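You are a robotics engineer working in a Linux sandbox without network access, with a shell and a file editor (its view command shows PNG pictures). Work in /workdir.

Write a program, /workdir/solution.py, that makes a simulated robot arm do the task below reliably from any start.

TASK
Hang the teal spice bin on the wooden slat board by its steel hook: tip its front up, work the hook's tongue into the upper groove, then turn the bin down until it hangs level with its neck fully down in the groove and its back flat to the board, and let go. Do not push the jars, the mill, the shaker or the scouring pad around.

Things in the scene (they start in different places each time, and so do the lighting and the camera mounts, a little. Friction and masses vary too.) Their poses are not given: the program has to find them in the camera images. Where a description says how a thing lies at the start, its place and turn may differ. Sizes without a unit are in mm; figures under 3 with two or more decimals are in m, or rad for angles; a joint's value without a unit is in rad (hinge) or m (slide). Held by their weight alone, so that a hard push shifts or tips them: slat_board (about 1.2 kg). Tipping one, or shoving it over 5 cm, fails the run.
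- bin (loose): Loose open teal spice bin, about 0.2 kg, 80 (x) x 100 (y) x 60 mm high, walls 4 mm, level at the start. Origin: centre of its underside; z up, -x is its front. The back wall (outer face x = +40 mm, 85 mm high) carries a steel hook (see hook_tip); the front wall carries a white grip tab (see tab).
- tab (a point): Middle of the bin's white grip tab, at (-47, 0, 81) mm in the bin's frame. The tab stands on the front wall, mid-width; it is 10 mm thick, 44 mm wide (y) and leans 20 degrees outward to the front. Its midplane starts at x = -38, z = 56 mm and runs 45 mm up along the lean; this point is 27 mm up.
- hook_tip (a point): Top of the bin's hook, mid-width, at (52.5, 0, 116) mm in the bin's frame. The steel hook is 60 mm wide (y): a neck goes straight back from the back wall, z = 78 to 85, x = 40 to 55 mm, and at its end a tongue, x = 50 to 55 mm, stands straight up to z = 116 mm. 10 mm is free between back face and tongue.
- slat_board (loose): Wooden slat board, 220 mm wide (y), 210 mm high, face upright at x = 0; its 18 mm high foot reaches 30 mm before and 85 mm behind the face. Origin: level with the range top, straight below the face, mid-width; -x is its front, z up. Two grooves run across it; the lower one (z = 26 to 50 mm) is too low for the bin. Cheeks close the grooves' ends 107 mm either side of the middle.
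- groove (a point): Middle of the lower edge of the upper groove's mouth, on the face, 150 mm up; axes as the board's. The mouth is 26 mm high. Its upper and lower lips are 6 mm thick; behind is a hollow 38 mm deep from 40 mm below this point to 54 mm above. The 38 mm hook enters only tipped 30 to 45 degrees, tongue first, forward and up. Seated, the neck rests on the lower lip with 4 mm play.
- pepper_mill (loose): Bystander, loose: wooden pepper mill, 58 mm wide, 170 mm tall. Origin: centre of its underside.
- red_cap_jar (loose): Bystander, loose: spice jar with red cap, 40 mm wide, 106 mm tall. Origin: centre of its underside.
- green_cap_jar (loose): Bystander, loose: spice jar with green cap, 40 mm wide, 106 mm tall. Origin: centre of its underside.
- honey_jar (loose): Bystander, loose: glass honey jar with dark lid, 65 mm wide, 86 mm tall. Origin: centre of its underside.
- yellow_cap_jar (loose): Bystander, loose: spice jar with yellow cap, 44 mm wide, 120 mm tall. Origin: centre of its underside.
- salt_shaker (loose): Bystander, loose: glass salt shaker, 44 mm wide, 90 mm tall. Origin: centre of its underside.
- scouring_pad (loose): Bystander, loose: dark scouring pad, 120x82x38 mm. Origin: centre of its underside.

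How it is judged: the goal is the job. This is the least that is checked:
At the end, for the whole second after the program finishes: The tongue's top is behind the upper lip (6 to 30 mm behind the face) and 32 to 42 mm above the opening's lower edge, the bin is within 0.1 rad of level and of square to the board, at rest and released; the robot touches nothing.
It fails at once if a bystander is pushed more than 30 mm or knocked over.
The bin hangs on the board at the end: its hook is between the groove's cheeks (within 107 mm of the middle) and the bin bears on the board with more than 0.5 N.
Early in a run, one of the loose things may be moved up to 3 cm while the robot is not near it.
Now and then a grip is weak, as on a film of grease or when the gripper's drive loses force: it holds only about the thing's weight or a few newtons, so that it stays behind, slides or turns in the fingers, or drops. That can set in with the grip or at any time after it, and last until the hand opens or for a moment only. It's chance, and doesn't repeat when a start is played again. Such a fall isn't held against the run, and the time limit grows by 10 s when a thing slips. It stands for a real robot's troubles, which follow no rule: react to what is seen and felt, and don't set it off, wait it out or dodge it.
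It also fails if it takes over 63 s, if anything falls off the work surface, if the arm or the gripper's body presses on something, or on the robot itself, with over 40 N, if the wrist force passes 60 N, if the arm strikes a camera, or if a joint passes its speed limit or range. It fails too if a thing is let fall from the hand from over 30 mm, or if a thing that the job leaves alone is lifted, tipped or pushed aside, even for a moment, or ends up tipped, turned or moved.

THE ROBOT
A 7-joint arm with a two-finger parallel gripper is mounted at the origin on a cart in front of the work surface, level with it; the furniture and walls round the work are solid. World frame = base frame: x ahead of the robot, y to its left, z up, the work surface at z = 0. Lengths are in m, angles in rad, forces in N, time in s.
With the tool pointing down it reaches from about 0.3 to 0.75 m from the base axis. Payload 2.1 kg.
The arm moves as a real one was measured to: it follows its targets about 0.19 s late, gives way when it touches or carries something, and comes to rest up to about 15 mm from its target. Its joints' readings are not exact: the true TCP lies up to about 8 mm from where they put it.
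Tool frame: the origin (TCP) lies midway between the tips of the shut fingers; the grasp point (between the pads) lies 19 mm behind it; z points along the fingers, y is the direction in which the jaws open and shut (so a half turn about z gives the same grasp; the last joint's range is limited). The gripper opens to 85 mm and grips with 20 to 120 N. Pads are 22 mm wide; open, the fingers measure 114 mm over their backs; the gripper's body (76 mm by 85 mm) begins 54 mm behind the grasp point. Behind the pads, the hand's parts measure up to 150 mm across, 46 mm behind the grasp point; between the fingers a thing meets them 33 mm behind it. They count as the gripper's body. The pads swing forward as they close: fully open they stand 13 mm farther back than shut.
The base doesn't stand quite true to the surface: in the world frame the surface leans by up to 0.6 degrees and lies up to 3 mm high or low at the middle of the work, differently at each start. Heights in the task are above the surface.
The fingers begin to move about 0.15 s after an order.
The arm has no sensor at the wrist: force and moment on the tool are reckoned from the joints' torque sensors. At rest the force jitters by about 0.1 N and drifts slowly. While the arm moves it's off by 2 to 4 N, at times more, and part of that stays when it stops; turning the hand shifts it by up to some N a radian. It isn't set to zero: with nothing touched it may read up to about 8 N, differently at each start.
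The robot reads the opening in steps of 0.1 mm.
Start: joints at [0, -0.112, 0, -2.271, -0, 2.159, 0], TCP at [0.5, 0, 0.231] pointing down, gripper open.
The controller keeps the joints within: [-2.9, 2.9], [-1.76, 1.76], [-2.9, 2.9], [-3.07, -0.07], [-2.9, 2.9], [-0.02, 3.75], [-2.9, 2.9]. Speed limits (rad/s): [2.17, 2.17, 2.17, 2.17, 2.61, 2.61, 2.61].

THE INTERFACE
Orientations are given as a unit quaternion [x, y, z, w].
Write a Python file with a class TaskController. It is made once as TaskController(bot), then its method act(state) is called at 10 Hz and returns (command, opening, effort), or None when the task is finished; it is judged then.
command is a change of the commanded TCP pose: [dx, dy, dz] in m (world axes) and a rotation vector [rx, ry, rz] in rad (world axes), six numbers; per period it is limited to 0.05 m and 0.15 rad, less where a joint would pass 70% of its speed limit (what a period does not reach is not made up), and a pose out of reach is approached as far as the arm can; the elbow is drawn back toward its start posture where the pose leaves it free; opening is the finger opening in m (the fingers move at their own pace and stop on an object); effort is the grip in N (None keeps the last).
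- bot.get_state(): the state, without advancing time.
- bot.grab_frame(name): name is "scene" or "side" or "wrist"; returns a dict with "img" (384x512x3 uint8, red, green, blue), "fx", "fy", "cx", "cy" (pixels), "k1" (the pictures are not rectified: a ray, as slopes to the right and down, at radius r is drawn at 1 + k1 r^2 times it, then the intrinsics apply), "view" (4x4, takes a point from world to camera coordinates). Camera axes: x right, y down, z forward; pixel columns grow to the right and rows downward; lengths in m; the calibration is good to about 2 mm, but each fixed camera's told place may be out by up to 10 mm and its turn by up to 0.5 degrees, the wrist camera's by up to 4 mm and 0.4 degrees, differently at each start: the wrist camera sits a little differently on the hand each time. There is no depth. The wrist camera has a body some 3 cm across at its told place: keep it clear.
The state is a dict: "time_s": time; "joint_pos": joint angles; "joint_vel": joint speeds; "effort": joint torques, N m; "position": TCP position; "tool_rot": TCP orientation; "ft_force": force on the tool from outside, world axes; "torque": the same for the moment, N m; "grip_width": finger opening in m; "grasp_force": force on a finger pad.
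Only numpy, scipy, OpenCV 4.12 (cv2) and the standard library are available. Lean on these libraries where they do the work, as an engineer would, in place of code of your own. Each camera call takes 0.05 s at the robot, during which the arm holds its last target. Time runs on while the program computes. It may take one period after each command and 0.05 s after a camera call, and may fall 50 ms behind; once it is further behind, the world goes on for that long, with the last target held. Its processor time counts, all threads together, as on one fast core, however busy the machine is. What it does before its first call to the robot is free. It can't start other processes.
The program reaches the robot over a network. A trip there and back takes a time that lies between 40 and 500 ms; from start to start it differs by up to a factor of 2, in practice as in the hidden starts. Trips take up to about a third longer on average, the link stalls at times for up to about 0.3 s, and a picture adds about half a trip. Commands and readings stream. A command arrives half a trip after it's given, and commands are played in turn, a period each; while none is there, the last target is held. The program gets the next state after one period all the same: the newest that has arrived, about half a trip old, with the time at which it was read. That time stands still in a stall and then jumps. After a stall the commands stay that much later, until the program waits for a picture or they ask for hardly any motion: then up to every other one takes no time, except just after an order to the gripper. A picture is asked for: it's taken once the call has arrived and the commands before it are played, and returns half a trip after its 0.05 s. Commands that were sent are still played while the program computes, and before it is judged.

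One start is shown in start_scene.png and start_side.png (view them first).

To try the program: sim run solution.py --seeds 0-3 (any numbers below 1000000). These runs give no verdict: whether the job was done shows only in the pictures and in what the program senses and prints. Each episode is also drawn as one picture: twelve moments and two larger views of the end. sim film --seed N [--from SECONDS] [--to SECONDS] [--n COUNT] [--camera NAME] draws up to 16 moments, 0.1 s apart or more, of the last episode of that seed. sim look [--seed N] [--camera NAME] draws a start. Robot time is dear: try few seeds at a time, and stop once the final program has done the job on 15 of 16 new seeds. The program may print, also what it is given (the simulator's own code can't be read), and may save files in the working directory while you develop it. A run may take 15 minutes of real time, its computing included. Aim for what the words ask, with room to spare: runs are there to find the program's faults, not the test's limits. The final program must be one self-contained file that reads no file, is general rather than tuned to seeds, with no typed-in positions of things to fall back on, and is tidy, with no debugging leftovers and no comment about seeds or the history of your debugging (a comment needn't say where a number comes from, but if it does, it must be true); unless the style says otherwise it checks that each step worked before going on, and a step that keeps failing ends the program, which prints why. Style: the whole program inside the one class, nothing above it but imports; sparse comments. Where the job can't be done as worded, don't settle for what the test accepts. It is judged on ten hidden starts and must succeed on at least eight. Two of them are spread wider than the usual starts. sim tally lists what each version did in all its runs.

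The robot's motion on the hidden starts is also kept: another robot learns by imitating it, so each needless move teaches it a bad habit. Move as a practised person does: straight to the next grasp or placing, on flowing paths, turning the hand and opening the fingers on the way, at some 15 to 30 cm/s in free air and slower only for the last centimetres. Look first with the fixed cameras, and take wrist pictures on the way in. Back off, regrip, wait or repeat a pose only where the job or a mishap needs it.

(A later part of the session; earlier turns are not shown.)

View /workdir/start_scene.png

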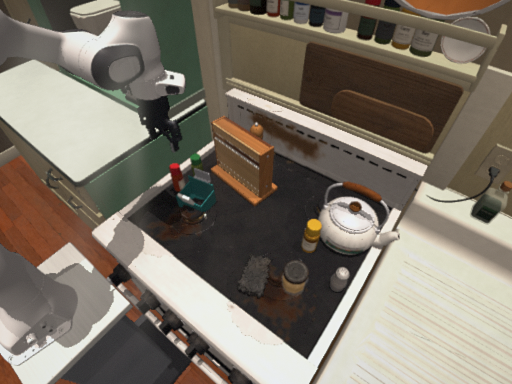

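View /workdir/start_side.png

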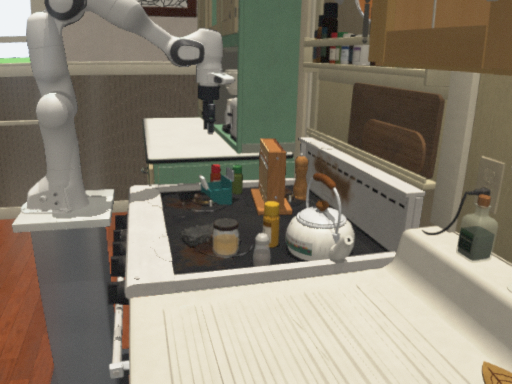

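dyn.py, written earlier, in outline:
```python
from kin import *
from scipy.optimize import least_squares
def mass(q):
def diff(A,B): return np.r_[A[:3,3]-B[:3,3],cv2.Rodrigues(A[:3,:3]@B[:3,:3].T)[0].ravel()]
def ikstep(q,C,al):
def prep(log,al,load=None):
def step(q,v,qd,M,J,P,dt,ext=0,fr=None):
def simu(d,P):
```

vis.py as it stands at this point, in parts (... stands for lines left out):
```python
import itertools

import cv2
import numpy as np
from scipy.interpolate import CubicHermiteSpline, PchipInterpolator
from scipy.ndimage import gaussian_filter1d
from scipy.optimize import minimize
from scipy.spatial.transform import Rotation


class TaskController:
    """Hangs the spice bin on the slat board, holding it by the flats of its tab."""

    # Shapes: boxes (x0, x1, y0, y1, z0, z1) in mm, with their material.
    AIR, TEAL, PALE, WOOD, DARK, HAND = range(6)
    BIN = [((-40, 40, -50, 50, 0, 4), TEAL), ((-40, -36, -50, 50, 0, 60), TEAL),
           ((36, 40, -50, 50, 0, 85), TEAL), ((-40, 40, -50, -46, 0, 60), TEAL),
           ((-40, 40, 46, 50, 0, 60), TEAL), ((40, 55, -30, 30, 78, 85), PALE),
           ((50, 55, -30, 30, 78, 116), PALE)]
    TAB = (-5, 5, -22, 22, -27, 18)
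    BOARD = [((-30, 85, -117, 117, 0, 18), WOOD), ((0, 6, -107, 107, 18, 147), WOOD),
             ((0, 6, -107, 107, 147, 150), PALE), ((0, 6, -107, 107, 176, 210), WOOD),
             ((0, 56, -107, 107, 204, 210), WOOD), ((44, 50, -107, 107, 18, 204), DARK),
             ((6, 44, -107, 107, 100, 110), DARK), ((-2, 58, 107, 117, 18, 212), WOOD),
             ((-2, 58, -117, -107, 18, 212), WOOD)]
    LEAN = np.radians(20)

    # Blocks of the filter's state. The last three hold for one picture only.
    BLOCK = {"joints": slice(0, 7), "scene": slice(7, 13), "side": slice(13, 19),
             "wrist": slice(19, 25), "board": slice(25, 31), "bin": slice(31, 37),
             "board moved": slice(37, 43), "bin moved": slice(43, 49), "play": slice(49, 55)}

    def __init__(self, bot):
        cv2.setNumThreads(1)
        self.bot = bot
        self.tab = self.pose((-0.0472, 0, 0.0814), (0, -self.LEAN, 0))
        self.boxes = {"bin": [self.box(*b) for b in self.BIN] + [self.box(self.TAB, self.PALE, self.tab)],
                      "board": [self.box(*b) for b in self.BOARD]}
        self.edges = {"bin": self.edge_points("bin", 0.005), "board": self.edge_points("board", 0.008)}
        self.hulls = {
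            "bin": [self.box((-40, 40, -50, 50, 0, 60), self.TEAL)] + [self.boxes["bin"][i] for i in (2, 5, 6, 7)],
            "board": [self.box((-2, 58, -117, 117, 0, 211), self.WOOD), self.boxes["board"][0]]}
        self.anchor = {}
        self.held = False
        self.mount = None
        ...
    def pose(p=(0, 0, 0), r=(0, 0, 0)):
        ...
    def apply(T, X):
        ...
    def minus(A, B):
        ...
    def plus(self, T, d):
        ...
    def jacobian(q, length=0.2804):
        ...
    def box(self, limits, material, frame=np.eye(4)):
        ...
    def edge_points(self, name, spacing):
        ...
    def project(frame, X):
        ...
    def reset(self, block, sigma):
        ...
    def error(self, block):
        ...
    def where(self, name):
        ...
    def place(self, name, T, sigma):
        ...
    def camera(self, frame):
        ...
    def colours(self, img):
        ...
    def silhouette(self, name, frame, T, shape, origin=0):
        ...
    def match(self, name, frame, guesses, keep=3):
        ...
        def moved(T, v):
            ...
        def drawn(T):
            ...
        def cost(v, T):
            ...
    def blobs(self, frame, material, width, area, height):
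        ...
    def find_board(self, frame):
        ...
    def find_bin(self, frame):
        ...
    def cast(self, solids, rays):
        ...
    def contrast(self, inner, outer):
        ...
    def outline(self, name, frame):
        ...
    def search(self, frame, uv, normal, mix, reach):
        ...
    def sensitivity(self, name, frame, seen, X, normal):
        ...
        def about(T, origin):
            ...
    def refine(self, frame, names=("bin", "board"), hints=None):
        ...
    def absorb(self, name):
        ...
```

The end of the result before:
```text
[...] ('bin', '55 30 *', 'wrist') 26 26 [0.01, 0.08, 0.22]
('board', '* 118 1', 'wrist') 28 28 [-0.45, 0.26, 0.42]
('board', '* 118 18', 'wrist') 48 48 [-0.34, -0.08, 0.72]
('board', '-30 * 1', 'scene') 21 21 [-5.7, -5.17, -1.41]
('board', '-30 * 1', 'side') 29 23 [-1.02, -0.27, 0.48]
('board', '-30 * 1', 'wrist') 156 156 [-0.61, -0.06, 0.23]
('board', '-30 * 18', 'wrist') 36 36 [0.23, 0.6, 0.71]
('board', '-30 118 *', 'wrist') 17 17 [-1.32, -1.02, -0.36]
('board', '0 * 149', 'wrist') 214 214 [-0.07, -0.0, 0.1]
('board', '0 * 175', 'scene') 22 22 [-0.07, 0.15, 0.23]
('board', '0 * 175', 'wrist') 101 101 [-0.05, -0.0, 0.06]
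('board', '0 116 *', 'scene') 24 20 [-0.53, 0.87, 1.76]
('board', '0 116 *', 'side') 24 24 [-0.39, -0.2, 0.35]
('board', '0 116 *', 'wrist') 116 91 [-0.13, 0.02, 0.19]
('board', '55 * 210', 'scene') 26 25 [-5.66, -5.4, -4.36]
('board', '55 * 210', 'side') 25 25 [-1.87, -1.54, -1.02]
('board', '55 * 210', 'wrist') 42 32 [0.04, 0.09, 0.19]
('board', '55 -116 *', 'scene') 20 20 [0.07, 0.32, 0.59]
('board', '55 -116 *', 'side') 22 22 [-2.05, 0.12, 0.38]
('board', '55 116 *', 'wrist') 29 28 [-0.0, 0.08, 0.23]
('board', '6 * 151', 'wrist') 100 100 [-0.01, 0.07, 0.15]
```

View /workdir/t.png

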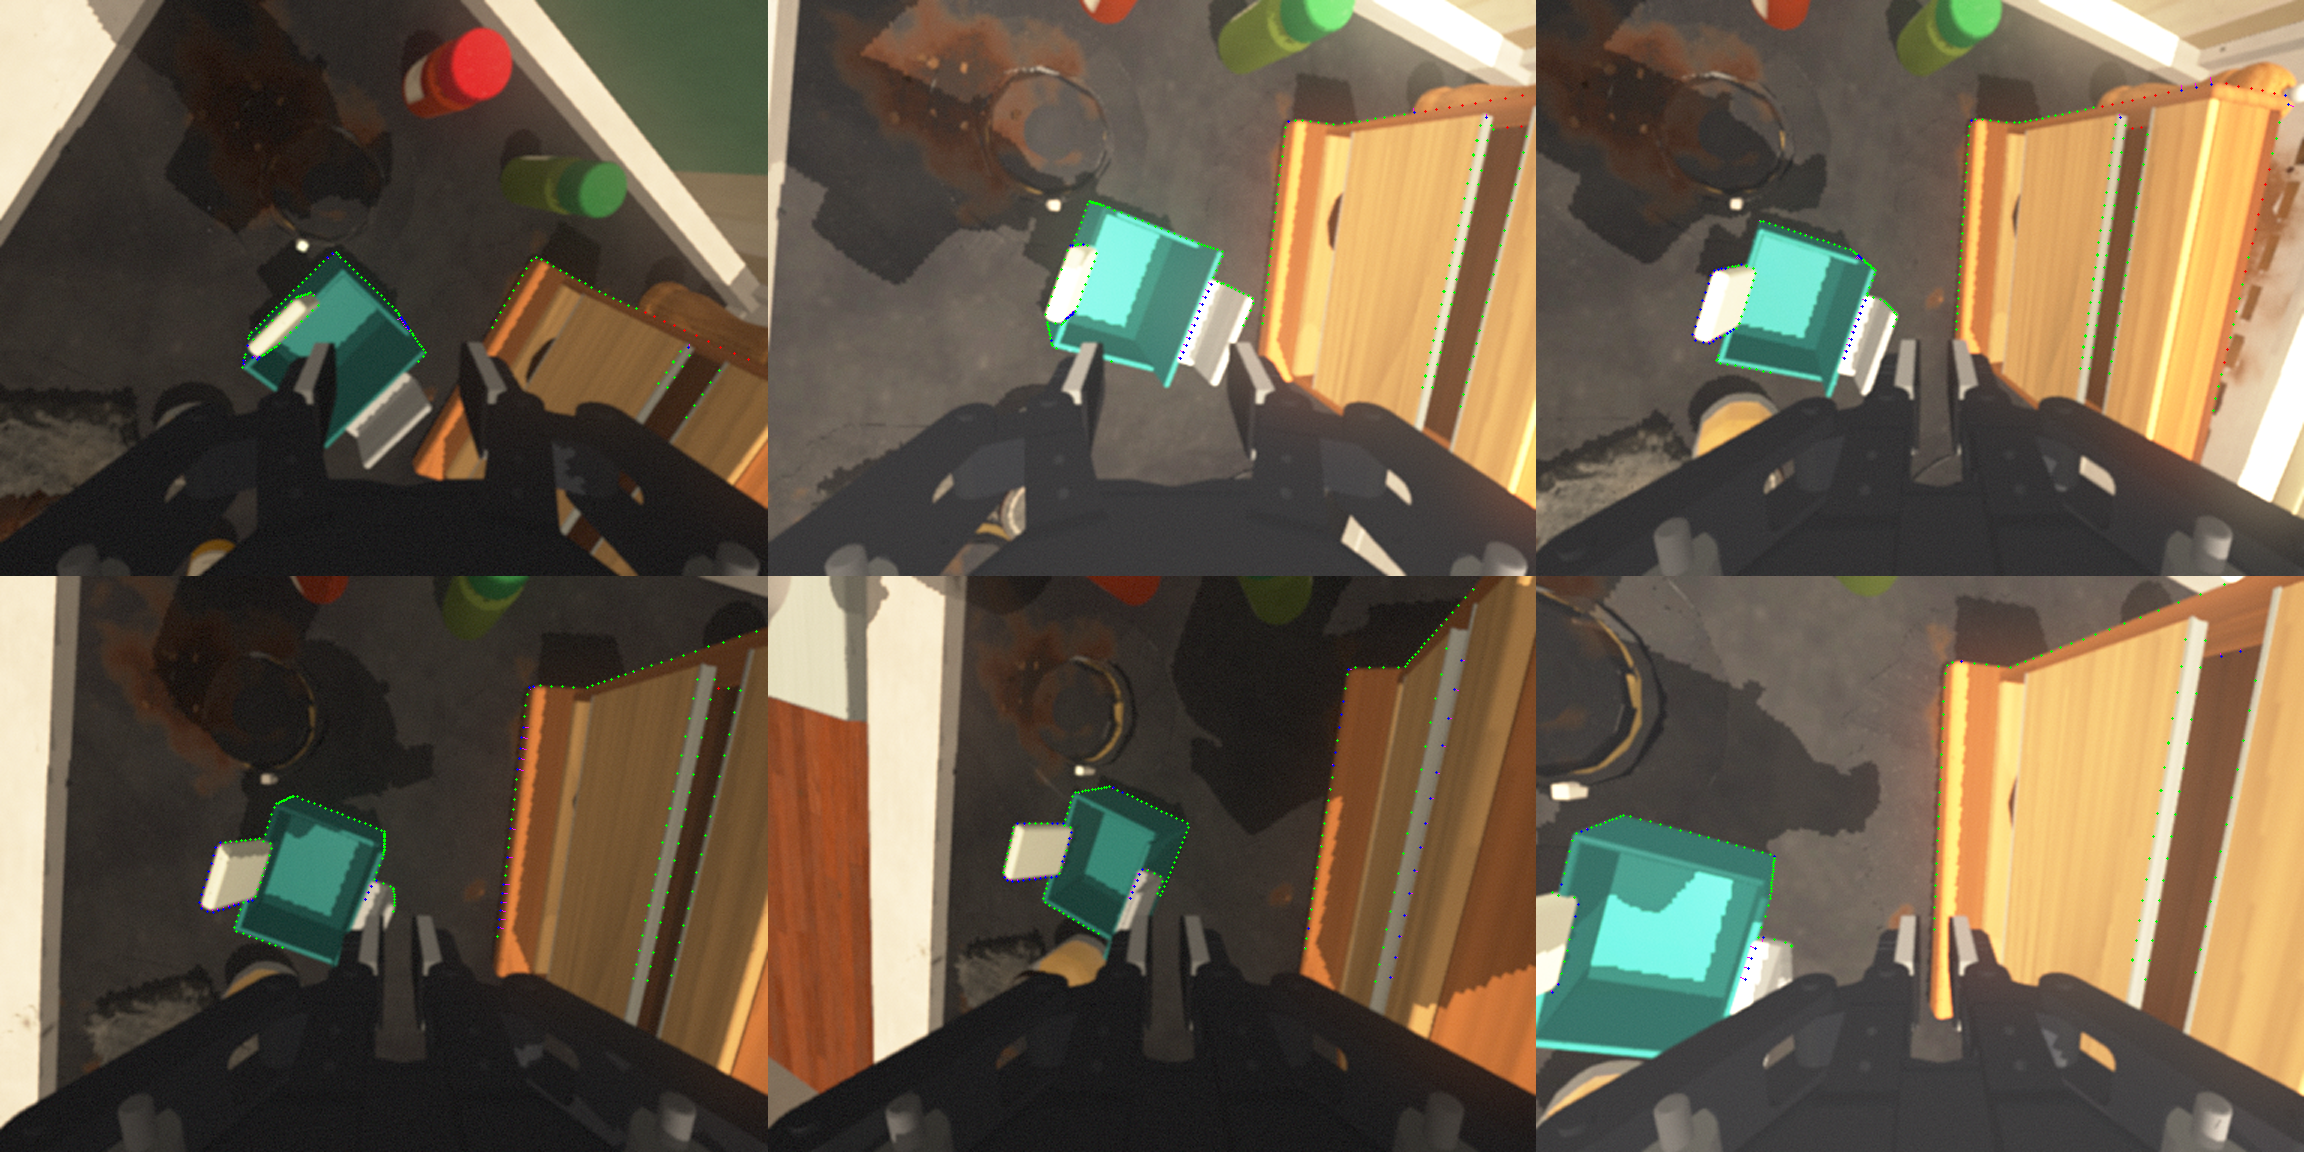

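```bash
cd /workdir; cat > path.py <<'E'
import numpy as np
def rect(a,b,c,d):
    P=[(a,c),(b,c),(b,d),(a,d),(a,c)];return np.vstack([np.linspace(P[i],P[i+1],120) for i in range(4)])
HK=np.vstack([rect(-5,0,0,38),rect(-15,0,0,7),rect(-19,-15,-78,7)])
BD=[(0,6,-150,0),(0,6,26,60),(38,50,-150,60),(0,50,54,60)]
def clr(x,z,t):
    t=np.radians(t);c,s=np.cos(t),np.sin(t);P=HK@np.array([[c,-s],[s,c]])+(x,z);o=[]
    for a,b,e,d in BD:
        q=abs(P-((a+b)/2,(e+d)/2))-((b-a)/2,(d-e)/2);o.append((np.linalg.norm(np.maximum(q,0),axis=1)+np.minimum(q.max(1),0)).min())
    return min(o)
if __name__=='__main__':
  for t in(43,36):
    print(t,[(x,*[round(float(v),1) for v in max((clr(x,z,t),z) for z in np.arange(-30,20,.25))[::-1]]) for x in range(-32,13,4)])
  for t in(35,30,25,20,15,10,5,2,0): print(t,[(z,*[round(float(v),1) for v in max((clr(x,z,t),x) for x in np.arange(0,20,.25))[::-1]]) for z in (4,6,8,10)])
E
python3 path.py
```

```text
43 [(-32, -14.5, 13.4), (-28, -14.2, 10.7), (-24, -13.5, 8.3), (-20, -11.8, 6.5), (-16, -10.0, 4.8), (-12, -6.8, 4.2), (-8, -2.5, 4.1), (-4, 1.8, 4.1), (0, 5.0, 4.9), (4, 5.5, 5.3), (8, 3.8, 4.1), (12, 7.8, 0.1)]
36 [(-32, -17.2, 15.7), (-28, -16.5, 12.8), (-24, -16.0, 10.0), (-20, -15.0, 7.4), (-16, -13.0, 5.3), (-12, -11.0, 3.2), (-8, -6.5, 2.7), (-4, -1.0, 2.6), (0, 3.5, 3.4), (4, 5.5, 5.4), (8, 5.0, 5.3), (12, 5.5, 3.7)]
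35 [(4, 10.0, 5.6), (6, 5.8, 6.0), (8, 5.2, 4.7), (10, 5.0, 3.2)]
30 [(4, 12.0, 6.5), (6, 8.0, 6.3), (8, 7.2, 5.0), (10, 6.8, 3.5)]
25 [(4, 11.8, 6.0), (6, 10.0, 6.9), (8, 9.2, 5.4), (10, 8.5, 3.9)]
20 [(4, 11.5, 5.6), (6, 11.0, 6.5), (8, 11.2, 6.1), (10, 10.2, 4.5)]
15 [(4, 11.2, 5.2), (6, 11.5, 5.4), (8, 12.0, 5.5), (10, 12.5, 5.2)]
10 [(4, 11.5, 4.2), (6, 12.0, 4.2), (8, 12.2, 4.3), (10, 12.8, 4.2)]
5 [(4, 12.2, 3.1), (6, 12.5, 3.1), (8, 12.5, 3.0), (10, 12.8, 3.1)]
2 [(4, 12.8, 2.4), (6, 12.8, 2.4), (8, 12.8, 2.4), (10, 13.0, 2.4)]
0 [(4, 13.0, 2.0), (6, 13.0, 2.0), (8, 13.0, 2.0), (10, 13.0, 2.0)]
```

```bash
cd /workdir; python3 - <<'E'
s=open('vis.py').read()
a=s.index("    # Shapes:");b=s.index("    LEAN =")
s=s[:a]+'''    # Shapes as they look: boxes (x0, x1, y0, y1, z0, z1) in mm, with their material.
    AIR, TEAL, PALE, WOOD, DARK, OTHER = range(6)
    BIN = [((-40, 40, -50, 50, 0, 4), TEAL), ((-40, -36, -50, 50, 0, 60), TEAL),
           ((36, 40, -50, 50, 0, 85), TEAL), ((-40, 40, -50, -46, 0, 60), TEAL),
           ((-40, 40, 46, 50, 0, 60), TEAL), ((38, 55, -30, 30, 78, 85.1), PALE),
           ((50, 55, -30, 30, 78, 115.7), PALE)]
    TAB = (-4.7, 4.7, -21.7, 21.7, -27, 17.6)
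    BOARD = [((-29.6, 84, -118, 118, 1.4, 18), WOOD), ((0, 6, -107, 107, 10, 150), WOOD),
             ((-0.3, 6.3, -107, 107, 149.3, 151), PALE), ((-0.3, 6, -107, 107, 175, 210), WOOD),
             ((6, 55, -107, 107, 204, 210), OTHER), ((44, 50, -107, 107, 10, 204), DARK),
             ((6, 44, -107, 107, 100, 110), DARK), ((0.2, 55.5, 107, 115.5, 10, 212), WOOD),
             ((0.2, 55.5, -115.5, -107, 10, 212), WOOD)]
'''+s[b:]
s=s.replace("self.HAND","self.OTHER").replace("from scipy.ndimage import gaussian_filter1d\n","").replace("from scipy.spatial.transform","from scipy.spatial import cKDTree\nfrom scipy.spatial.transform")
s=s.replace("    LEAN = np.radians(20)\n",'''    LEAN = np.radians(20)
    HEEL = np.array([0.055, 0, 0.078])
    TIP = np.array([0.0525, 0, 0.116])
    GROOVE = np.array([0, 0, 0.15])

    PERIOD, OPEN, GRIP, WEIGHT = 0.1, 0.04, 80, 2.0
    # The arm's servo: springs and dampers at the joints and at the flange, and dry friction.
    JOINT_SPRING = np.array([48, 29, 58, 28, 29, 21, 9])
    JOINT_DAMPER = np.array([6.5, 6.5, 7.5, 6.2, 2.7, 1.6, 1])
    FLANGE_SPRING = np.repeat([390, 18], 3)
    FLANGE_DAMPER = np.repeat([34, 2.5], 3)
    FRICTION = np.array([0.78, 1.05, 0.8, 0.65, 0.76, 0.64, 0.32])
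    GAIN=[.2,.9,.02,1.,2.6,1.]
''')
s=s.replace("        #INIT\n",'''        self.state = self.command = self.goal = None
        self.trail = []
        self.velocity, self.miss, self.trim = np.zeros((3, 6))
        self.opening, self.load = self.OPEN, 0.0
        self.hand_turn, self.tilt, self.spot = -np.pi / 2, 0.0, 0.0
        self.grid = np.mgrid[0.3:0.85:0.01, -0.6:0.6:0.01].reshape(2, -1).T
        self.heights = np.zeros(len(self.grid))
        self.steps = self.run()

    def act(self, state):
        self.fresh = self.state is None or state["time_s"] > self.state["time_s"]
        self.state = state
        return next(self.steps, None)
''')
s+='''
    def picture(self, name):
        frame = dict(self.bot.grab_frame(name), name=name)
        self.state = self.bot.get_state()
        self.trail += self.trail[-1:] * 2
        self.fresh = False
        frame["hand"] = self.reading()
        if name == "wrist":
            if self.mount is None:
                self.mount = frame["view"] @ frame["hand"]
            frame["hand"] = np.linalg.inv(frame["view"]) @ self.mount
        frame.update(J=self.jacobian(self.state["joint_pos"]), opening=self.state["grip_width"],
                     colours=self.colours(frame["img"]),
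                     smooth=cv2.GaussianBlur(np.float32(frame["img"]), (0, 0), 0.6))
        return frame

    def map_bystanders(self, frame):
        """Marks the places where an upright column, jar-high or mill-high, hides the dark range top."""
        seen, shape = self.camera(frame), frame["img"].shape[:2]
        hidden = sum(self.silhouette(n, frame, seen[n], shape) for n in self.anchor)
        hand = self.apply(seen["hand"], self.box((-35, 35, -60, 60, -330, -30), self.OTHER)["corners"])
        cv2.fillConvexPoly(hidden, cv2.convexHull(np.int32(self.project(frame, hand))), 1)
        hidden = cv2.dilate(hidden, np.ones((5, 5)))
        levels = np.arange(0.01, 0.155, 0.01)
        columns = np.dstack(np.broadcast_arrays(self.grid[:, :1], self.grid[:, 1:], levels))
        uv = self.project(frame, self.apply(seen["world"], columns))
        u, v = np.clip(uv + 0.5, 0, (shape[1] - 1, shape[0] - 1)).astype(int).T
        hue, saturation, value = np.moveaxis(frame["colours"]["hsv"][v, u], 2, 0)
        visible = hidden[v, u] == 0
        near = np.linalg.norm(self.grid - self.apply(self.where("board"), np.array([-0.13, 0, 0]))[:2], axis=1) < 0.15
        surface = np.median(value[0, near & visible[0]])
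        filled = (value > 1.5 * surface + 5) | ((saturation > 90) & (value > 30) & ((hue < 6) | (hue > 19)))
        self.heights[visible[:8].sum(0) >= 6] = 0
        for height, mask, n in ((0.12, filled, 8), (0.175, frame["colours"][self.WOOD][v, u] > 0, 15)):
            count = visible[:n].sum(0)
            found = (count >= n / 3) & ((mask & visible)[:n].sum(0) >= 0.75 * count)
            self.heights[found] = np.maximum(self.heights[found], height)

    # ---------------------------------------------------------------- motion

    def reading(self):
        return self.pose(self.state["position"], Rotation.from_quat(self.state["tool_rot"]).as_rotvec())

    def hand(self):
        return self.plus(self.reading(), self.jacobian(self.state["joint_pos"]) @ self.x[:7])

    def tracking_error(self):
        """How far the hand is off its recent goals, allowing for an uncertain delay."""
        now = self.reading()
        past = np.array([self.minus(T, now) for T in self.trail[:-9:-1]])
        ages = np.linspace(0, 7, 71)
        errors = np.array([np.interp(ages, np.arange(8), column) for column in past.T]).T
        cost = np.square(errors * np.repeat([1000, 100], 3)).sum(1) + np.square(ages + 1 - self.GAIN[4])
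        return errors[cost.argmin()]

    def step(self, goal, correct=True):
        """One period's order: the goal, offset for the servo's lag, friction, load and standing error."""
        q = self.state["joint_pos"]
        J, Jf = self.jacobian(q), self.jacobian(q, 0.107)
        self.velocity = self.minus(goal, self.goal) / self.PERIOD
        self.goal = goal
        if self.fresh:
            self.miss = self.tracking_error()
            if correct:
                limit = np.repeat([0.012, 0.04], 3)
                gain = self.GAIN[0] / (1 + np.square(self.velocity / np.repeat([0.1, 0.6], 3)).sum())
                self.trim = np.clip(self.trim + gain * np.clip(self.miss, -limit / 3, limit / 3), -limit, limit)
        inverse = J.T @ np.linalg.inv(J @ J.T + 1e-4 * np.eye(6))
        rates = inverse @ self.velocity
        torque = self.GAIN[5]*(self.JOINT_DAMPER * rates + Jf.T @ (self.FLANGE_DAMPER * (Jf @ rates)))
        torque += self.GAIN[1] * self.FRICTION * np.tanh((rates + correct * self.GAIN[3] * inverse @ self.miss) / self.GAIN[2])
        if self.held:
            lever = goal[:3, :3] @ self.apply(self.where("bin"), np.array([0.01, 0, 0.04]))
            torque += J.T @ np.r_[0, 0, 1, lever[1], -lever[0], 0] * self.load
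        offset = J @ np.linalg.solve(np.diag(self.JOINT_SPRING) + Jf.T * self.FLANGE_SPRING @ Jf, torque)
        self.trail.append(self.plus(goal, -J @ self.x[:7]))
        change = self.minus(self.plus(self.trail[-1], offset + self.trim), self.command)
        change /= max(1, np.linalg.norm(change[:3]) / 0.045, np.linalg.norm(change[3:]) / 0.145,
                      np.max(np.abs(inverse @ change) / np.repeat([0.12, 0.16], (4, 3))))
        self.command = self.plus(self.command, change)
        return change, self.opening, self.GRIP

    def glide(self, poses, speeds, legs=None, axes=np.eye(4)):
        """Follows a smooth curve through the poses, or only its first legs. Returns any trouble felt."""
        R = np.kron(np.eye(2), axes[:3, :3])
        start = self.goal
        knots = np.array([self.minus(T, start) for T in [start] + poses]) @ R
        moves = np.linalg.norm(np.diff(knots, axis=0).reshape(-1, 2, 3), axis=2)
        durations = np.maximum(moves[:, 0] / speeds, moves[:, 1] / np.minimum(0.9, 8 * np.array(speeds)))
        ticks = np.r_[0, np.cumsum(np.maximum(np.round(durations / self.PERIOD), 2))].astype(int)
        slopes = PchipInterpolator(ticks, knots)(ticks, 1)
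        slopes[0], slopes[-1] = self.velocity @ R * self.PERIOD, 0
        curve = CubicHermiteSpline(ticks, knots, slopes)
        for tick in range(ticks[legs or -1]):
            yield self.step(self.plus(start, R @ curve(tick + 1)))
            if trouble := self.watch():
                return trouble

    def settle(self, tolerance, periods):
        for i in range(periods):
            yield self.step(self.goal)
            if np.linalg.norm(self.minus(self.goal, self.hand())[:3]) < tolerance:
                return

    def watch(self):
        if not self.guard:
            return None
        if abs(self.state["grip_width"] - 0.01) > 0.004:
            return "the tab left the fingers"
        if self.state["grasp_force"] < 0.15 * self.GRIP:
            return "the grip went weak"
        if self.free_trim is not None and np.linalg.norm((self.trim - self.free_trim + self.miss)[:3]) > 0.009:
            return "the hook caught on the board"

    # ---------------------------------------------------------------- plans

    def grasp_pose(self, back=0.0):
        """The hand on the tab, or drawn back along it, in the bin's frame."""
        return self.tab @ self.pose((0, 0, back - 0.019), (0, 0, self.hand_turn)) @ self.pose(r=(np.pi, 0, 0))

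    def at_groove(self, x, z, tilt):
        """The bin with its hook's heel x mm behind the face and z mm above the lower lip."""
        heel = self.GROOVE + (x / 1000, self.spot, z / 1000)
        return self.where("board") @ self.pose(heel, (0, tilt, 0)) @ self.pose(-self.HEEL)

    def holding(self, bin_poses):
        return [T @ np.linalg.inv(self.where("bin")) for T in bin_poses]

    def hook_path(self):
        """Bin poses from before the mouth to just above the seat, keeping midway between the lips."""
        t = self.tilt
        low, high = (13 - (3 - x) / np.tan(t) - 2.5 / np.sin(t) for x in (-12, -4))
        return [self.at_groove(*k) for k in (
            (-42, low - 11, t), (-24, low - 6.5, t), (-12, low, t), (-4, high, t), (1.5, 4.8, t - 0.04),
            (7, 5.7, 0.75 * t), (10.3, 5.7, 0.52 * t), (11.8, 5.2, 0.2), (12.8, 4, 0.05), (13.7, 1.5, 0))]

    def choose_tilt(self):
        """The steepest tilt, which gives the most play, that leaves the elbow some bend."""
        for self.tilt in np.radians(np.arange(43, 31, -1)):
            hand = self.hook_path()[4] @ self.grasp_pose()
            wrist = self.apply(hand, np.array([0, 0, -0.2804])) - (0, 0, 0.333)
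            along = wrist @ hand[:3, 2]
            if np.hypot(along, np.sqrt(wrist @ wrist - along ** 2) - 0.088) < 0.703:
                break

    def carry_path(self, start, height, steep):
        """Bin poses: just off the surface, over the bystanders, level before the groove, tipped."""
        level = self.at_groove(-52, 1000 * height - 72, 0)
        over = self.minus(level, start) * ((0, 0, 0.95, 0, 0, 0) if steep else (0.3, 0.3, 0.8, 0.3, 0.3, 0.3))
        return [self.pose((0, 0, 0.025)) @ start, self.plus(start, over), level, self.hook_path()[0]]

    def choose_route(self, start):
        """Picks the place along the groove and the lowest way there that keep clear of the bystanders."""
        trees = {h: cKDTree(self.grid[self.heights == h]) for h in np.unique(self.heights) if h}
        body = np.mgrid[-0.04:0.04:5j, -0.05:0.05:5j, 0:0.06:2j].reshape(3, -1).T
        costs = {}
        for self.spot, height, steep in itertools.product(np.linspace(-0.05, 0.05, 5), (0.1, 0.14, 0.195), (0, 1)):
            poses = self.carry_path(start, height, steep) + [self.at_groove(15, 0, 0)]
            knots = np.array([self.apply(T, body) for T in poses])
            points = np.linspace(knots[:-1], knots[1:], 6, axis=1)
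            gap = np.full(len(points), 0.04)
            for h, tree in trees.items():
                distance = tree.query(points[..., :2], distance_upper_bound=0.04)[0]
                gap = np.minimum(gap, np.hypot(distance, np.maximum(2 * (points[..., 2] - h), 0)).min((1, 2)))
            costs[self.spot, height, steep] = np.sum((1 - gap / 0.04) ** 2) + abs(self.spot) + height + 0.03 * steep
        self.spot, *route = min(costs, key=costs.get)
        return route

    # ---------------------------------------------------------------- the job

    def survey(self):
        frame = self.picture("scene")
        for name, T in (("board", self.find_board(frame)), ("bin", self.find_bin(frame))):
            if T is None:
                return f"the {name} is not to be seen"
            self.place(name, T, [0.02, 0.02, 0.003, 0.006, 0.006, 0.1])
        self.refine(frame)
        self.map_bystanders(frame)
        self.refine(self.picture("wrist"), ["bin"])

    def sight_bin(self):
        frame = self.picture("wrist")
        return self.refine(frame, ["bin"], {"bin": self.match("bin", frame, [self.where("bin")])[1]})["bin"] > 0.5

    def pick(self):
        backs, speeds = [0.115, 0.06, 0.035, 0], [0.19, 0.13, 0.09, 0.05]
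        for leg in range(2):
            yield from self.glide([self.where("bin") @ self.grasp_pose(b) for b in backs[leg:]], speeds[leg:], 1)
            if not self.sight_bin():
                return "the bin is not where it was seen"
        yield from self.glide([self.where("bin") @ self.grasp_pose(b) for b in backs[2:]], speeds[2:])
        yield from self.settle(0.002, 5)
        self.opening = 0
        yield self.step(self.goal)

        # While the fingers close, see whether anything has been moved and plan the way.
        frame = self.picture("scene")
        self.refine(frame, ["board"], {"board": self.match("board", frame, [self.where("board")])[1]})
        self.map_bystanders(frame)
        self.rest = self.where("bin")
        self.choose_tilt()
        self.route = self.choose_route(self.rest)
        self.choose_tilt()
        for _ in range(10):
            yield self.step(self.goal, False)
            if self.state["grasp_force"] > 0.3 * self.GRIP:
                break
        self.held = self.guard = True
        self.hold(self.grasp_pose())
        return self.watch()

    def hold(self, grasp):
        """The pads fix the tab's plane; where the tab lies in that plane is known less well."""
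        d = self.minus(np.linalg.inv(self.hand()) @ self.rest @ grasp, np.eye(4)) * (1, 0, 1, 0, 1, 0)
        self.gripped = self.pose(d[:3], d[3:]) @ np.linalg.inv(grasp)
        self.place("bin", self.gripped, [0.002, 0.0005, 0.002, 0.008, 0.02, 0.005])
        R, b = grasp[:3, :3], self.BLOCK["bin"]
        A = np.block([[R, np.cross(grasp[:3, 3], R.T).T], [np.zeros((3, 3)), R]])
        self.P[b, b] = A @ self.P[b, b] @ A.T

    def check_hold(self):
        fit = self.refine(self.picture("wrist"))
        slip = self.minus(self.where("bin") @ self.tab, self.gripped @ self.tab)
        if fit["bin"] < 0.5 or np.linalg.norm(slip[:3]) > 0.004 or np.linalg.norm(slip[3:]) > 0.06:
            return "the bin slipped in the fingers"

    def carry(self):
        speeds = [0.07, 0.17, 0.18, 0.075]
        for first, legs in ((0, 1), (1, 2), (3, 1)):
            poses = self.holding(self.carry_path(self.rest, *self.route))
            if trouble := (yield from self.glide(poses[first:], speeds[first:], legs)):
                return trouble
            if first == 3:
                yield from self.settle(0.0015, 3)
            if trouble := self.check_hold():
                return trouble
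        self.refine(self.picture("side"))
        self.refine(self.picture("scene"))

    def hook(self):
        self.free_trim = self.trim.copy()
        speeds = [0.022, 0.022, 0.018, 0.018, 0.028, 0.04, 0.04, 0.035, 0.018]
        trouble = yield from self.glide(self.holding(self.hook_path()[1:]), speeds, axes=self.where("board"))
        self.free_trim = None
        if trouble:
            return trouble
        for self.load in np.linspace(self.WEIGHT, 0, 5):
            yield self.step(self.holding([self.at_groove(14.5 - 0.4 * self.load, self.load - 1, 0)])[0], False)
        self.refine(self.picture("wrist"))
        if not self.hung(self.hand() @ self.where("bin")):
            return "the hook did not seat"

    def hung(self, T):
        T = np.linalg.inv(self.where("board")) @ T
        x, y, z = self.apply(T, self.TIP) - self.GROOVE
        return 0.006 < x < 0.02 and abs(y) < 0.08 and 0.034 < z < 0.041 and np.linalg.norm(self.minus(T, np.eye(4))[3:]) < 0.08

    def let_go(self):
        self.place("bin", self.hand() @ self.where("bin"), [0.003] * 3 + [0.04] * 3)
        self.held = self.guard = False
        self.opening = self.OPEN
        for _ in range(12):
            yield self.step(self.goal, False)
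            if self.state["grip_width"] > 0.02:
                break
        yield from self.glide([self.goal @ self.pose((0, 0, -0.075))], [0.1])

    def run(self):
        self.command = self.goal = self.reading()
        self.trail = [self.goal] * 8
        self.guard, self.free_trim = False, None
        trouble = self.survey() or (yield from self.pick())
        self.load = self.WEIGHT
        trouble = trouble or (yield from self.carry()) or (yield from self.hook())
        print(trouble)
        if not trouble:
            yield from self.let_go()
            self.refine(self.picture("wrist"))
            print(self.hung(self.where("bin")))
'''
open('solution.py','w').write(s)
E
cat > tune.py <<'E'
from dyn import *
from solution import TaskController as C
import sys
Pf=np.load('P.npy')
def trial(G,seed,verbose=False):
    rg=np.random.default_rng(seed);P=Pf.copy();P[14:21]*=rg.uniform(.7,1.3,7);P[21:28]=rg.normal(0,1,7)*[.4,.8,.4,.5,.25,.2,.1];P[:14]*=rg.uniform(.9,1.1,14);P[39]+=rg.uniform(-.02,.05)
    c=C(None);c.GAIN=G;c.guard=False;q=Q0.copy()[None];v=q*0;Cm=fk(Q0,L)[0];qs=[Q0];c.command=c.goal=Cm.copy();c.trail=[Cm.copy()]*8
    c.place('board',c.pose((rg.uniform(.66,.72),rg.uniform(-.22,-.1),0),(0,0,rg.uniform(-.2,.2))),np.ones(6));S=c.pose((.53,rg.uniform(-.3,-.05),0),(0,0,rg.uniform(-.5,.5)));c.place('bin',np.linalg.inv(c.grasp_pose()),np.ones(6));c.choose_tilt();ph=[0]
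    def run():
        yield from c.glide([S@c.grasp_pose(b) for b in(.115,.06,.035,0)],[.19,.13,.09,.05]);yield from c.settle(.002,5)
        ph[0]=1;yield c.step(c.goal);ph[0]=2;c.held=True;c.load=2
        yield from c.glide(c.holding(c.carry_path(S,.1,0)),[.07,.17,.18,.075]);yield from c.settle(.0015,3)
        for i in range(5): c.trail.append(c.trail[-1]);yield np.zeros(6),0,0
        ph[0]=3
        yield from c.glide(c.holding(c.hook_path()[1:]),[0.022, 0.022, 0.018, 0.018, 0.028, 0.04, 0.04, 0.035, 0.018],axes=c.where('board'))
        for i in range(3): yield c.step(c.goal)
    c.steps=run();k=0;O=[]
    while 1:
        T,J=fk(q[0],L);r=c.act(dict(time_s=k*.1,joint_pos=q[0],position=T[:3,3],tool_rot=Rot.from_matrix(T[:3,:3]).as_quat()))
        if r is None:break
        if ph[0]==1: ge=np.linalg.norm(diff(T,c.goal)[:3])*1e3
        if ph[0]==3:
            B=np.linalg.inv(c.where('board'))@T@c.where('bin');h=(c.apply(B,c.HEEL)-c.GROOVE)*1e3;a=np.degrees(diff(B,np.eye(4))[3:]);O.append(np.r_[h,a,clr(h[0],h[2],a[1]),c.miss[:3]*1e3,c.trim[:3]*1e3])
        Cm=c.plus(Cm,r[0]);qs.append(ikstep(qs[-1],Cm,.05));M,Jf,g=mass(q[0]);dq=np.diff(qs,axis=0)
        lev=T[:3,:3]@c.apply(c.where('bin'),np.array([.01,0,.04]));ext=-J.T@np.r_[0,0,1,lev[1],-lev[0],0]*2*c.held
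        for i in range(5): q,v,e=step(q,v,Q0+np.clip((k*.1+i*.02+.01-np.arange(k+1)*.1-P[39])/.1,0,1)@dq,M,Jf,P[None],.02,ext)
        k+=1
    O=np.array(O)
    if verbose: print(O.round(1))
    return ge,O[O[:,4]>15,6].min(),O[O[:,4]<15,6][:-5].min(),np.linalg.norm(O[:,7:10],axis=1).max(),np.linalg.norm(O[:,7:10]+O[:,10:]-O[0,10:],axis=1).max()
from path import clr
def ev(G):
    R=np.array([trial(G,s) for s in range(12)]);return G,R.mean(0),R.min(0)[1:3],R.max(0)[[0,3,4]]
if __name__=='__main__':
    G0=[.2,.9,.02,1.,2.6,1.];trial(G0,0,True);Gs=[G0]
    for i,vs in enumerate([(.05,.1,.3),(0,.6,1.1),(.01,.04),(0,3,6),(2,3.2),(0,.6)]):
        for x in vs: G=list(G0);G[i]=x;Gs.append(G)
    from multiprocessing import Pool
    for r in Pool(4).map(ev,Gs):print(*r)
E
OMP_NUM_THREADS=1 python3 tune.py
```

```text
[[-47.9  -0.7 -17.   -0.1  43.7  -0.2  24.    5.2   0.1  -1.7   1.8  -2.4  -3.9]
 [-48.5  -0.8 -17.4  -0.1  43.7  -0.2  24.4   5.8   0.1  -1.4   2.6  -2.4  -4.2]
 [-48.9  -1.1 -17.9  -0.1  43.8  -0.3  24.5   6.1   0.3  -0.9   3.3  -2.3  -4.4]
 [-48.7  -1.3 -17.8  -0.1  43.8  -0.3  24.4   6.    0.6  -1.    4.1  -2.2  -4.6]
 [-46.2  -1.6 -17.4  -0.2  43.6  -0.3  22.5   3.9   0.9  -1.1   4.8  -2.   -4.8]
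 [-41.9  -1.8 -17.   -0.2  43.3  -0.3  19.1   1.3   1.3  -0.8   5.   -1.8  -4.9]
 [-36.6  -1.9 -16.7  -0.3  42.9  -0.2  15.4   0.3   1.4   0.4   5.1  -1.5  -4.9]
 [-31.   -2.  -16.6  -0.4  42.5  -0.2  11.6  -0.4   1.5   1.8   5.   -1.2  -4.5]
 [-26.4  -1.9 -16.4  -0.4  42.3  -0.2   8.5  -0.7   1.5   2.9   4.9  -0.9  -4. ]
 [-22.8  -1.9 -15.9  -0.5  42.3  -0.2   6.1  -1.2   1.5   3.5   4.7  -0.7  -3.3]
 [-20.   -1.9 -15.3  -0.5  42.3  -0.2   4.5  -1.5   1.6   3.7   4.4  -0.4  -2.6]
 [-18.1  -2.  -14.3  -0.5  42.4  -0.2   3.7  -1.6   1.6   3.4   4.1  -0.   -2. ]
 [-16.5  -2.  -13.   -0.5  42.5  -0.2   3.4  -1.4   1.6   2.9   3.8   0.3  -1.4]
 [-14.9  -2.1 -11.2  -0.5  42.7  -0.2   3.3  -1.2   1.7   2.    3.6   0.6  -1. ]
 [-13.2  -2.1  -9.4  -0.5  42.8  -0.2   3.4  -0.9   1.7   1.2   3.4   0.9  -0.8]
 [-11.7  -2.1  -7.6  -0.5  42.9  -0.2   3.4  -0.6   1.6   0.6   3.3   1.2  -0.7]
 [-10.3  -2.1  -6.   -0.5  43.   -0.2   3.5  -0.5   1.6   0.3   3.2   1.5  -0.6]
 [ -9.1  -2.1  -4.5  -0.4  43.1  -0.3   3.6  -0.5   1.6   0.3   3.1   1.8  -0.6]
 [ -8.1  -2.   -3.1  -0.4  43.1  -0.3   3.9  -0.5   1.5   0.1   3.    2.1  -0.6]
 [ -7.2  -1.7  -1.4  -0.3  43.2  -0.3   4.1  -0.4   1.2   0.    2.9   2.4  -0.6]
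 [ -6.3  -1.4   0.4  -0.3  43.1  -0.3   3.5  -0.2   0.8  -0.3   2.9   2.5  -0.6]
 [ -5.3  -1.1   2.   -0.2  43.1  -0.3   3.1   0.2   0.5  -0.7   2.9   2.6  -0.8]
 [ -4.4  -0.8   3.3  -0.1  43.1  -0.3   2.9   0.1   0.3  -1.7   2.9   2.7  -1.1]
 [ -3.3  -0.6   4.   -0.1  43.   -0.2   3.3  -0.2   0.2  -2.2   2.9   2.7  -1.5]
 [ -2.9   0.2   3.9   0.1  43.   -0.2   3.5   0.   -0.5  -2.1   2.9   2.6  -1.9]
 [ -0.8   1.6   3.5   0.3  42.3  -0.1   3.6  -0.3  -1.7  -0.8   2.8   2.3  -2. ]
 [  1.    2.7   3.6   0.4  41.3  -0.1   3.6  -0.4  -2.7   0.4   2.8   1.9  -1.9]
 [  1.3   3.3   4.6   0.4  40.3  -0.    4.6   0.3  -3.3   0.5   2.8   1.3  -1.8]
 [  1.4   3.4   5.7   0.3  39.3  -0.    4.3   1.1  -3.4  -0.1   3.    0.7  -1.9]
 [  1.7   3.3   6.4   0.3  38.1   0.    3.7   1.7  -3.3  -0.4   3.3   0.2  -1.9]
 [  2.2   3.2   6.5   0.2  36.9   0.1   3.7   2.   -3.   -0.4   3.6  -0.3  -2. ]
 [  2.9   2.9   6.2   0.1  35.6   0.2   4.    2.2  -2.7  -0.4   3.9  -0.7  -2.1]
 [  3.6   2.6   5.7   0.2  34.1   0.2   4.4   2.2  -2.3  -0.2   4.3  -1.   -2.1]
 [  4.5   2.2   5.3   0.2  32.6   0.2   4.9   2.2  -1.9   0.1   4.6  -1.3  -2.1]
 [  5.8   1.9   5.1   0.3  30.9   0.2   5.1   1.7  -1.5   0.1   4.8  -1.5  -2.1]
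 [  7.3   1.7   5.    0.3  28.9   0.3   5.2   0.9  -1.2   0.2   4.9  -1.7  -2. ]
 [  8.4   1.6   4.9   0.4  26.8   0.3   5.5   0.6  -1.    0.4   5.   -1.8  -2. ]
 [  8.8   1.4   4.8   0.4  24.6   0.3   5.5   0.8  -0.8   0.3   5.1  -1.9  -1.9]
 [  8.8   1.2   4.7   0.5  22.5   0.3   5.4   1.4  -0.6   0.4   5.3  -2.   -1.9]
 [  8.8   1.    4.8   0.4  20.5   0.3   5.1   1.9  -0.5   0.5   5.6  -2.1  -1.8]
 [  9.2   0.9   4.9   0.4  18.6   0.3   4.8   1.8  -0.5   0.4   5.9  -2.1  -1.7]
 [  9.8   0.9   5.    0.4  16.7   0.3   4.7   1.5  -0.5   0.3   6.1  -2.2  -1.7]
 [ 10.4   0.8   5.    0.3  14.9   0.2   4.6   1.1  -0.4   0.    6.2  -2.3  -1.7]
 [ 10.8   0.6   5.    0.3  13.1   0.2   4.4   0.9  -0.3   0.    6.3  -2.3  -1.7]
 [ 11.2   0.4   4.9   0.3  11.3   0.1   4.2   0.6  -0.2   0.    6.4  -2.4  -1.7]
 [ 11.9   0.5   4.9   0.3   9.4   0.1   4.1   0.1  -0.4   0.2   6.5  -2.4  -1.7]
 [ 12.6   0.9   5.    0.3   7.4   0.1   3.2  -0.4  -0.8   0.1   6.4  -2.6  -1.6]
 [ 12.9   1.3   4.7   0.3   5.4   0.1   2.6  -0.4  -1.2  -0.    6.3  -2.8  -1.6]
 [ 12.7   1.5   4.1   0.3   3.7   0.1   2.6  -0.   -1.4   0.    6.3  -3.   -1.6]
 [ 12.3   1.4   3.    0.3   2.5   0.1   2.3   0.6  -1.3   0.4   6.4  -3.3  -1.6]
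 [ 12.2   1.1   2.5   0.2   1.5   0.1   1.9   0.9  -1.    0.4   6.6  -3.4  -1.5]
 [ 12.6   0.8   2.8   0.1   0.7   0.1   1.9   0.7  -0.7  -0.3   6.7  -3.6  -1.5]
 [ 13.1   0.6   2.8   0.   -0.1   0.1   1.9   0.5  -0.5  -0.6   6.8  -3.7  -1.7]
 [ 13.2   0.1   2.1  -0.1  -0.3   0.1   1.4   0.5   0.   -0.    6.9  -3.7  -1.7]]
[0.2, 0.9, 0.02, 1.0, 2.6, 1.0] [3.392 2.274 2.508 4.962 6.926] [1.665 1.845] [5.974 7.042 8.743]
[0.05, 0.9, 0.02, 1.0, 2.6, 1.0] [3.46  2.305 1.737 3.779 4.408] [1.328 0.985] [5.481 6.165 6.874]
[0.1, 0.9, 0.02, 1.0, 2.6, 1.0] [2.987 2.341 2.06  4.178 5.226] [1.4   1.548] [5.569 5.704 6.917]
[0.3, 0.9, 0.02, 1.0, 2.6, 1.0] [4.185 2.22  2.028 5.941 9.257] [1.447 1.446] [ 6.965  8.494 12.778]
[0.2, 0, 0.02, 1.0, 2.6, 1.0] [1.778 1.813 2.146 7.493 9.899] [0.011 1.148] [ 4.116 11.485 12.972]
[0.2, 0.6, 0.02, 1.0, 2.6, 1.0] [2.511 2.35  2.532 3.727 6.316] [1.5   1.595] [5.738 4.911 7.469]
[0.2, 1.1, 0.02, 1.0, 2.6, 1.0] [3.633 2.19  2.368 5.319 6.983] [1.73  1.989] [6.246 7.318 9.93 ]
[0.2, 0.9, 0.01, 1.0, 2.6, 1.0] [3.095 2.388 2.506 4.674 6.284] [1.666 1.946] [5.725 6.356 8.222]
[0.2, 0.9, 0.04, 1.0, 2.6, 1.0] [3.476 2.065 2.529 4.943 7.352] [1.365 1.684] [6.163 7.433 9.695]
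[0.2, 0.9, 0.02, 0, 2.6, 1.0] [3.941 2.184 2.531 4.318 6.909] [1.223 1.883] [6.227 5.406 9.726]
[0.2, 0.9, 0.02, 3, 2.6, 1.0] [2.885 2.188 2.52  4.543 6.155] [1.448 1.808] [5.589 6.305 9.05 ]
[0.2, 0.9, 0.02, 6, 2.6, 1.0] [2.879 1.973 2.506 4.469 6.   ] [1.134 1.716] [5.432 6.26  8.732]
[0.2, 0.9, 0.02, 1.0, 2, 1.0] [3.484 2.454 2.405 4.973 7.017] [2.061 1.866] [6.16  6.954 8.682]
[0.2, 0.9, 0.02, 1.0, 3.2, 1.0] [3.325 2.071 2.577 5.019 6.942] [1.279 1.822] [5.975 7.052 8.754]
[0.2, 0.9, 0.02, 1.0, 2.6, 0] [ 2.679  1.969  0.918  9.53  16.543] [-1.765  0.22 ] [ 5.575 12.581 23.399]
[0.2, 0.9, 0.02, 1.0, 2.6, 0.6] [2.055 2.52  1.826 5.942 8.067] [1.38  1.165] [ 5.484  7.992 12.354]
```

```bash
cd /workdir; python3 - <<'E'
s=open('solution.py').read()
s=s.replace("""        self.velocity = self.minus(goal, self.goal) / self.PERIOD
""","""        before, self.velocity = self.velocity, self.minus(goal, self.goal) / self.PERIOD
""")
s=s.replace("""        if self.held:
            lever""","""        torque += self.GAIN[6] * Jf[:3].T @ Jf[:3] @ inverse @ (self.velocity - before) / self.PERIOD
        if self.held:
            lever""")
open('solution.py','w').write(s)
E
cat > tune2.py <<'E'
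from tune import *
import itertools
from multiprocessing import Pool
Gs=[[a,b,.012,c,2.1,d,m] for a,b,c,d,m in itertools.product((.12,.2),(.65,.85),(1,3),(.85,1),(0,3,6))]
for r in sorted(Pool(4).map(ev,Gs),key=lambda r:r[1][0]*.3-r[1][1]-r[1][2]*.5):print(*r)
E
OMP_NUM_THREADS=1 python3 tune2.py
```

```text
[0.12, 0.65, 0.012, 1, 2.1, 0.85, 6] [2.002 2.834 2.665 3.458 5.019] [1.902 1.966] [3.862 6.253 7.961]
[0.12, 0.65, 0.012, 3, 2.1, 0.85, 6] [1.978 2.812 2.666 3.205 4.901] [1.917 1.972] [3.917 5.302 8.315]
[0.2, 0.65, 0.012, 3, 2.1, 0.85, 6] [1.955 2.812 2.533 3.358 5.742] [2.009 1.873] [3.929 5.312 8.858]
[0.2, 0.65, 0.012, 1, 2.1, 0.85, 6] [1.99  2.818 2.543 3.608 5.798] [1.916 1.874] [3.991 6.107 8.557]
[0.2, 0.85, 0.012, 3, 2.1, 0.85, 6] [2.005 2.866 2.435 3.636 5.499] [2.188 2.077] [3.615 4.75  8.752]
[0.12, 0.65, 0.012, 1, 2.1, 0.85, 3] [1.915 2.748 2.547 3.589 5.082] [1.738 2.144] [4.292 5.584 7.883]
[0.12, 0.65, 0.012, 3, 2.1, 0.85, 3] [1.838 2.726 2.537 3.316 5.084] [1.797 2.195] [4.218 5.496 8.138]
[0.2, 0.85, 0.012, 1, 2.1, 0.85, 6] [2.144 2.859 2.416 3.876 6.008] [2.148 2.085] [4.082 4.944 8.608]
[0.2, 0.65, 0.012, 3, 2.1, 0.85, 3] [1.884 2.735 2.497 3.447 5.898] [1.898 2.092] [4.731 5.327 8.477]
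[0.2, 0.65, 0.012, 1, 2.1, 0.85, 3] [1.886 2.717 2.506 3.643 5.978] [1.864 2.092] [4.944 5.6   8.126]
[0.12, 0.85, 0.012, 3, 2.1, 0.85, 6] [1.793 2.683 2.424 3.128 4.666] [1.835 2.068] [3.463 4.709 7.614]
[0.2, 0.85, 0.012, 3, 2.1, 0.85, 3] [2.107 2.814 2.341 3.848 5.659] [2.151 2.001] [4.408 4.768 8.359]
[0.12, 0.65, 0.012, 3, 2.1, 1, 6] [2.014 2.623 2.657 3.005 4.6  ] [1.802 1.779] [3.952 3.999 6.427]
[0.2, 0.65, 0.012, 3, 2.1, 1, 6] [2.077 2.699 2.531 3.704 5.583] [1.925 1.614] [4.028 5.3   7.802]
[0.2, 0.85, 0.012, 3, 2.1, 1, 6] [2.048 2.665 2.546 4.054 5.697] [2.133 1.744] [4.458 5.743 7.474]
[0.12, 0.85, 0.012, 1, 2.1, 0.85, 6] [1.956 2.683 2.415 3.318 4.894] [1.893 1.997] [4.249 4.666 7.528]
[0.12, 0.65, 0.012, 1, 2.1, 1, 6] [2.169 2.625 2.655 3.122 4.739] [1.786 1.776] [4.293 4.465 6.478]
[0.2, 0.65, 0.012, 1, 2.1, 1, 6] [2.163 2.682 2.535 3.905 6.115] [1.924 1.613] [4.369 5.531 7.9  ]
[0.2, 0.65, 0.012, 3, 2.1, 1, 3] [2.193 2.667 2.578 3.776 5.764] [1.937 1.773] [4.667 5.502 7.884]
[0.12, 0.65, 0.012, 3, 2.1, 1, 3] [2.006 2.595 2.595 3.075 4.75 ] [1.732 2.011] [4.438 4.032 6.458]
[0.12, 0.65, 0.012, 1, 2.1, 1, 3] [2.167 2.619 2.596 3.202 4.821] [1.679 2.01 ] [4.764 4.286 6.555]
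[0.2, 0.85, 0.012, 1, 2.1, 0.85, 3] [2.361 2.797 2.331 4.039 6.103] [2.165 1.995] [4.665 5.208 8.527]
[0.2, 0.85, 0.012, 1, 2.1, 1, 6] [2.433 2.689 2.554 4.419 6.335] [2.093 1.742] [4.362 5.935 8.076]
[0.2, 0.65, 0.012, 1, 2.1, 1, 3] [2.359 2.646 2.572 3.982 6.303] [1.893 1.775] [5.148 5.756 8.052]
[0.12, 0.85, 0.012, 3, 2.1, 0.85, 3] [2.072 2.692 2.284 3.253 4.757] [1.839 1.932] [4.11  4.696 7.538]
[0.12, 0.65, 0.012, 3, 2.1, 0.85, 0] [2.037 2.627 2.389 3.499 5.263] [1.642 1.998] [4.589 5.779 8.407]
[0.12, 0.65, 0.012, 1, 2.1, 0.85, 0] [2.139 2.65  2.4   3.722 5.179] [1.617 1.982] [5.007 5.868 7.983]
[0.12, 0.85, 0.012, 3, 2.1, 1, 6] [1.995 2.568 2.47  3.337 4.445] [1.785 1.966] [4.159 4.495 6.204]
[0.2, 0.65, 0.012, 1, 2.1, 0.85, 0] [2.106 2.621 2.417 3.798 6.202] [1.693 2.015] [5.805 5.548 8.113]
[0.12, 0.85, 0.012, 1, 2.1, 0.85, 3] [2.08  2.682 2.273 3.416 5.043] [1.863 1.849] [4.529 4.668 7.419]
[0.2, 0.85, 0.012, 3, 2.1, 0.85, 0] [2.252 2.742 2.235 3.947 5.79 ] [2.097 1.854] [4.956 5.029 7.914]
[0.2, 0.65, 0.012, 3, 2.1, 0.85, 0] [2.293 2.672 2.392 3.634 6.137] [1.826 2.023] [5.241 5.549 8.599]
[0.2, 0.65, 0.012, 3, 2.1, 1, 0] [2.403 2.6   2.542 3.84  6.071] [1.831 1.755] [5.261 5.508 8.169]
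[0.2, 0.85, 0.012, 3, 2.1, 1, 3] [2.619 2.652 2.534 4.137 5.768] [2.117 1.89 ] [5.258 6.013 7.904]
[0.12, 0.85, 0.012, 1, 2.1, 1, 6] [2.265 2.565 2.465 3.579 4.91 ] [1.843 1.983] [4.208 4.84  7.069]
[0.2, 0.65, 0.012, 1, 2.1, 1, 0] [2.543 2.585 2.556 3.997 6.428] [1.816 1.742] [5.671 5.754 8.041]
[0.2, 0.85, 0.012, 1, 2.1, 0.85, 0] [2.539 2.721 2.228 4.085 6.25 ] [2.092 1.864] [5.154 5.603 8.884]
[0.12, 0.65, 0.012, 3, 2.1, 1, 0] [2.39  2.558 2.447 3.187 4.985] [1.606 2.128] [4.946 4.169 6.508]
[0.12, 0.85, 0.012, 3, 2.1, 0.85, 0] [2.239 2.664 2.124 3.414 4.944] [1.789 1.751] [4.83  4.841 7.608]
[0.2, 0.85, 0.012, 1, 2.1, 1, 3] [2.923 2.651 2.535 4.559 6.38 ] [2.111 1.901] [5.325 6.226 8.117]
[0.12, 0.65, 0.012, 1, 2.1, 1, 0] [2.556 2.582 2.449 3.316 5.024] [1.597 2.114] [5.215 4.281 6.79 ]
[0.12, 0.85, 0.012, 3, 2.1, 1, 3] [2.324 2.556 2.328 3.467 4.549] [1.853 1.978] [4.718 4.571 6.195]
[0.12, 0.85, 0.012, 1, 2.1, 0.85, 0] [2.429 2.663 2.126 3.528 5.04 ] [1.77  1.695] [4.895 4.935 7.613]
[0.12, 0.85, 0.012, 1, 2.1, 1, 3] [2.638 2.56  2.334 3.772 5.061] [1.81  1.911] [4.733 4.978 7.266]
[0.2, 0.85, 0.012, 3, 2.1, 1, 0] [2.917 2.566 2.465 4.312 6.043] [2.021 1.884] [5.661 6.092 8.516]
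[0.12, 0.85, 0.012, 3, 2.1, 1, 0] [2.526 2.528 2.178 3.648 4.971] [1.744 1.796] [5.264 4.627 6.643]
[0.2, 0.85, 0.012, 1, 2.1, 1, 0] [3.212 2.558 2.469 4.665 6.427] [1.984 1.911] [5.808 6.308 8.191]
[0.12, 0.85, 0.012, 1, 2.1, 1, 0] [2.798 2.505 2.174 3.956 5.283] [1.727 1.756] [5.473 5.04  6.974]
```

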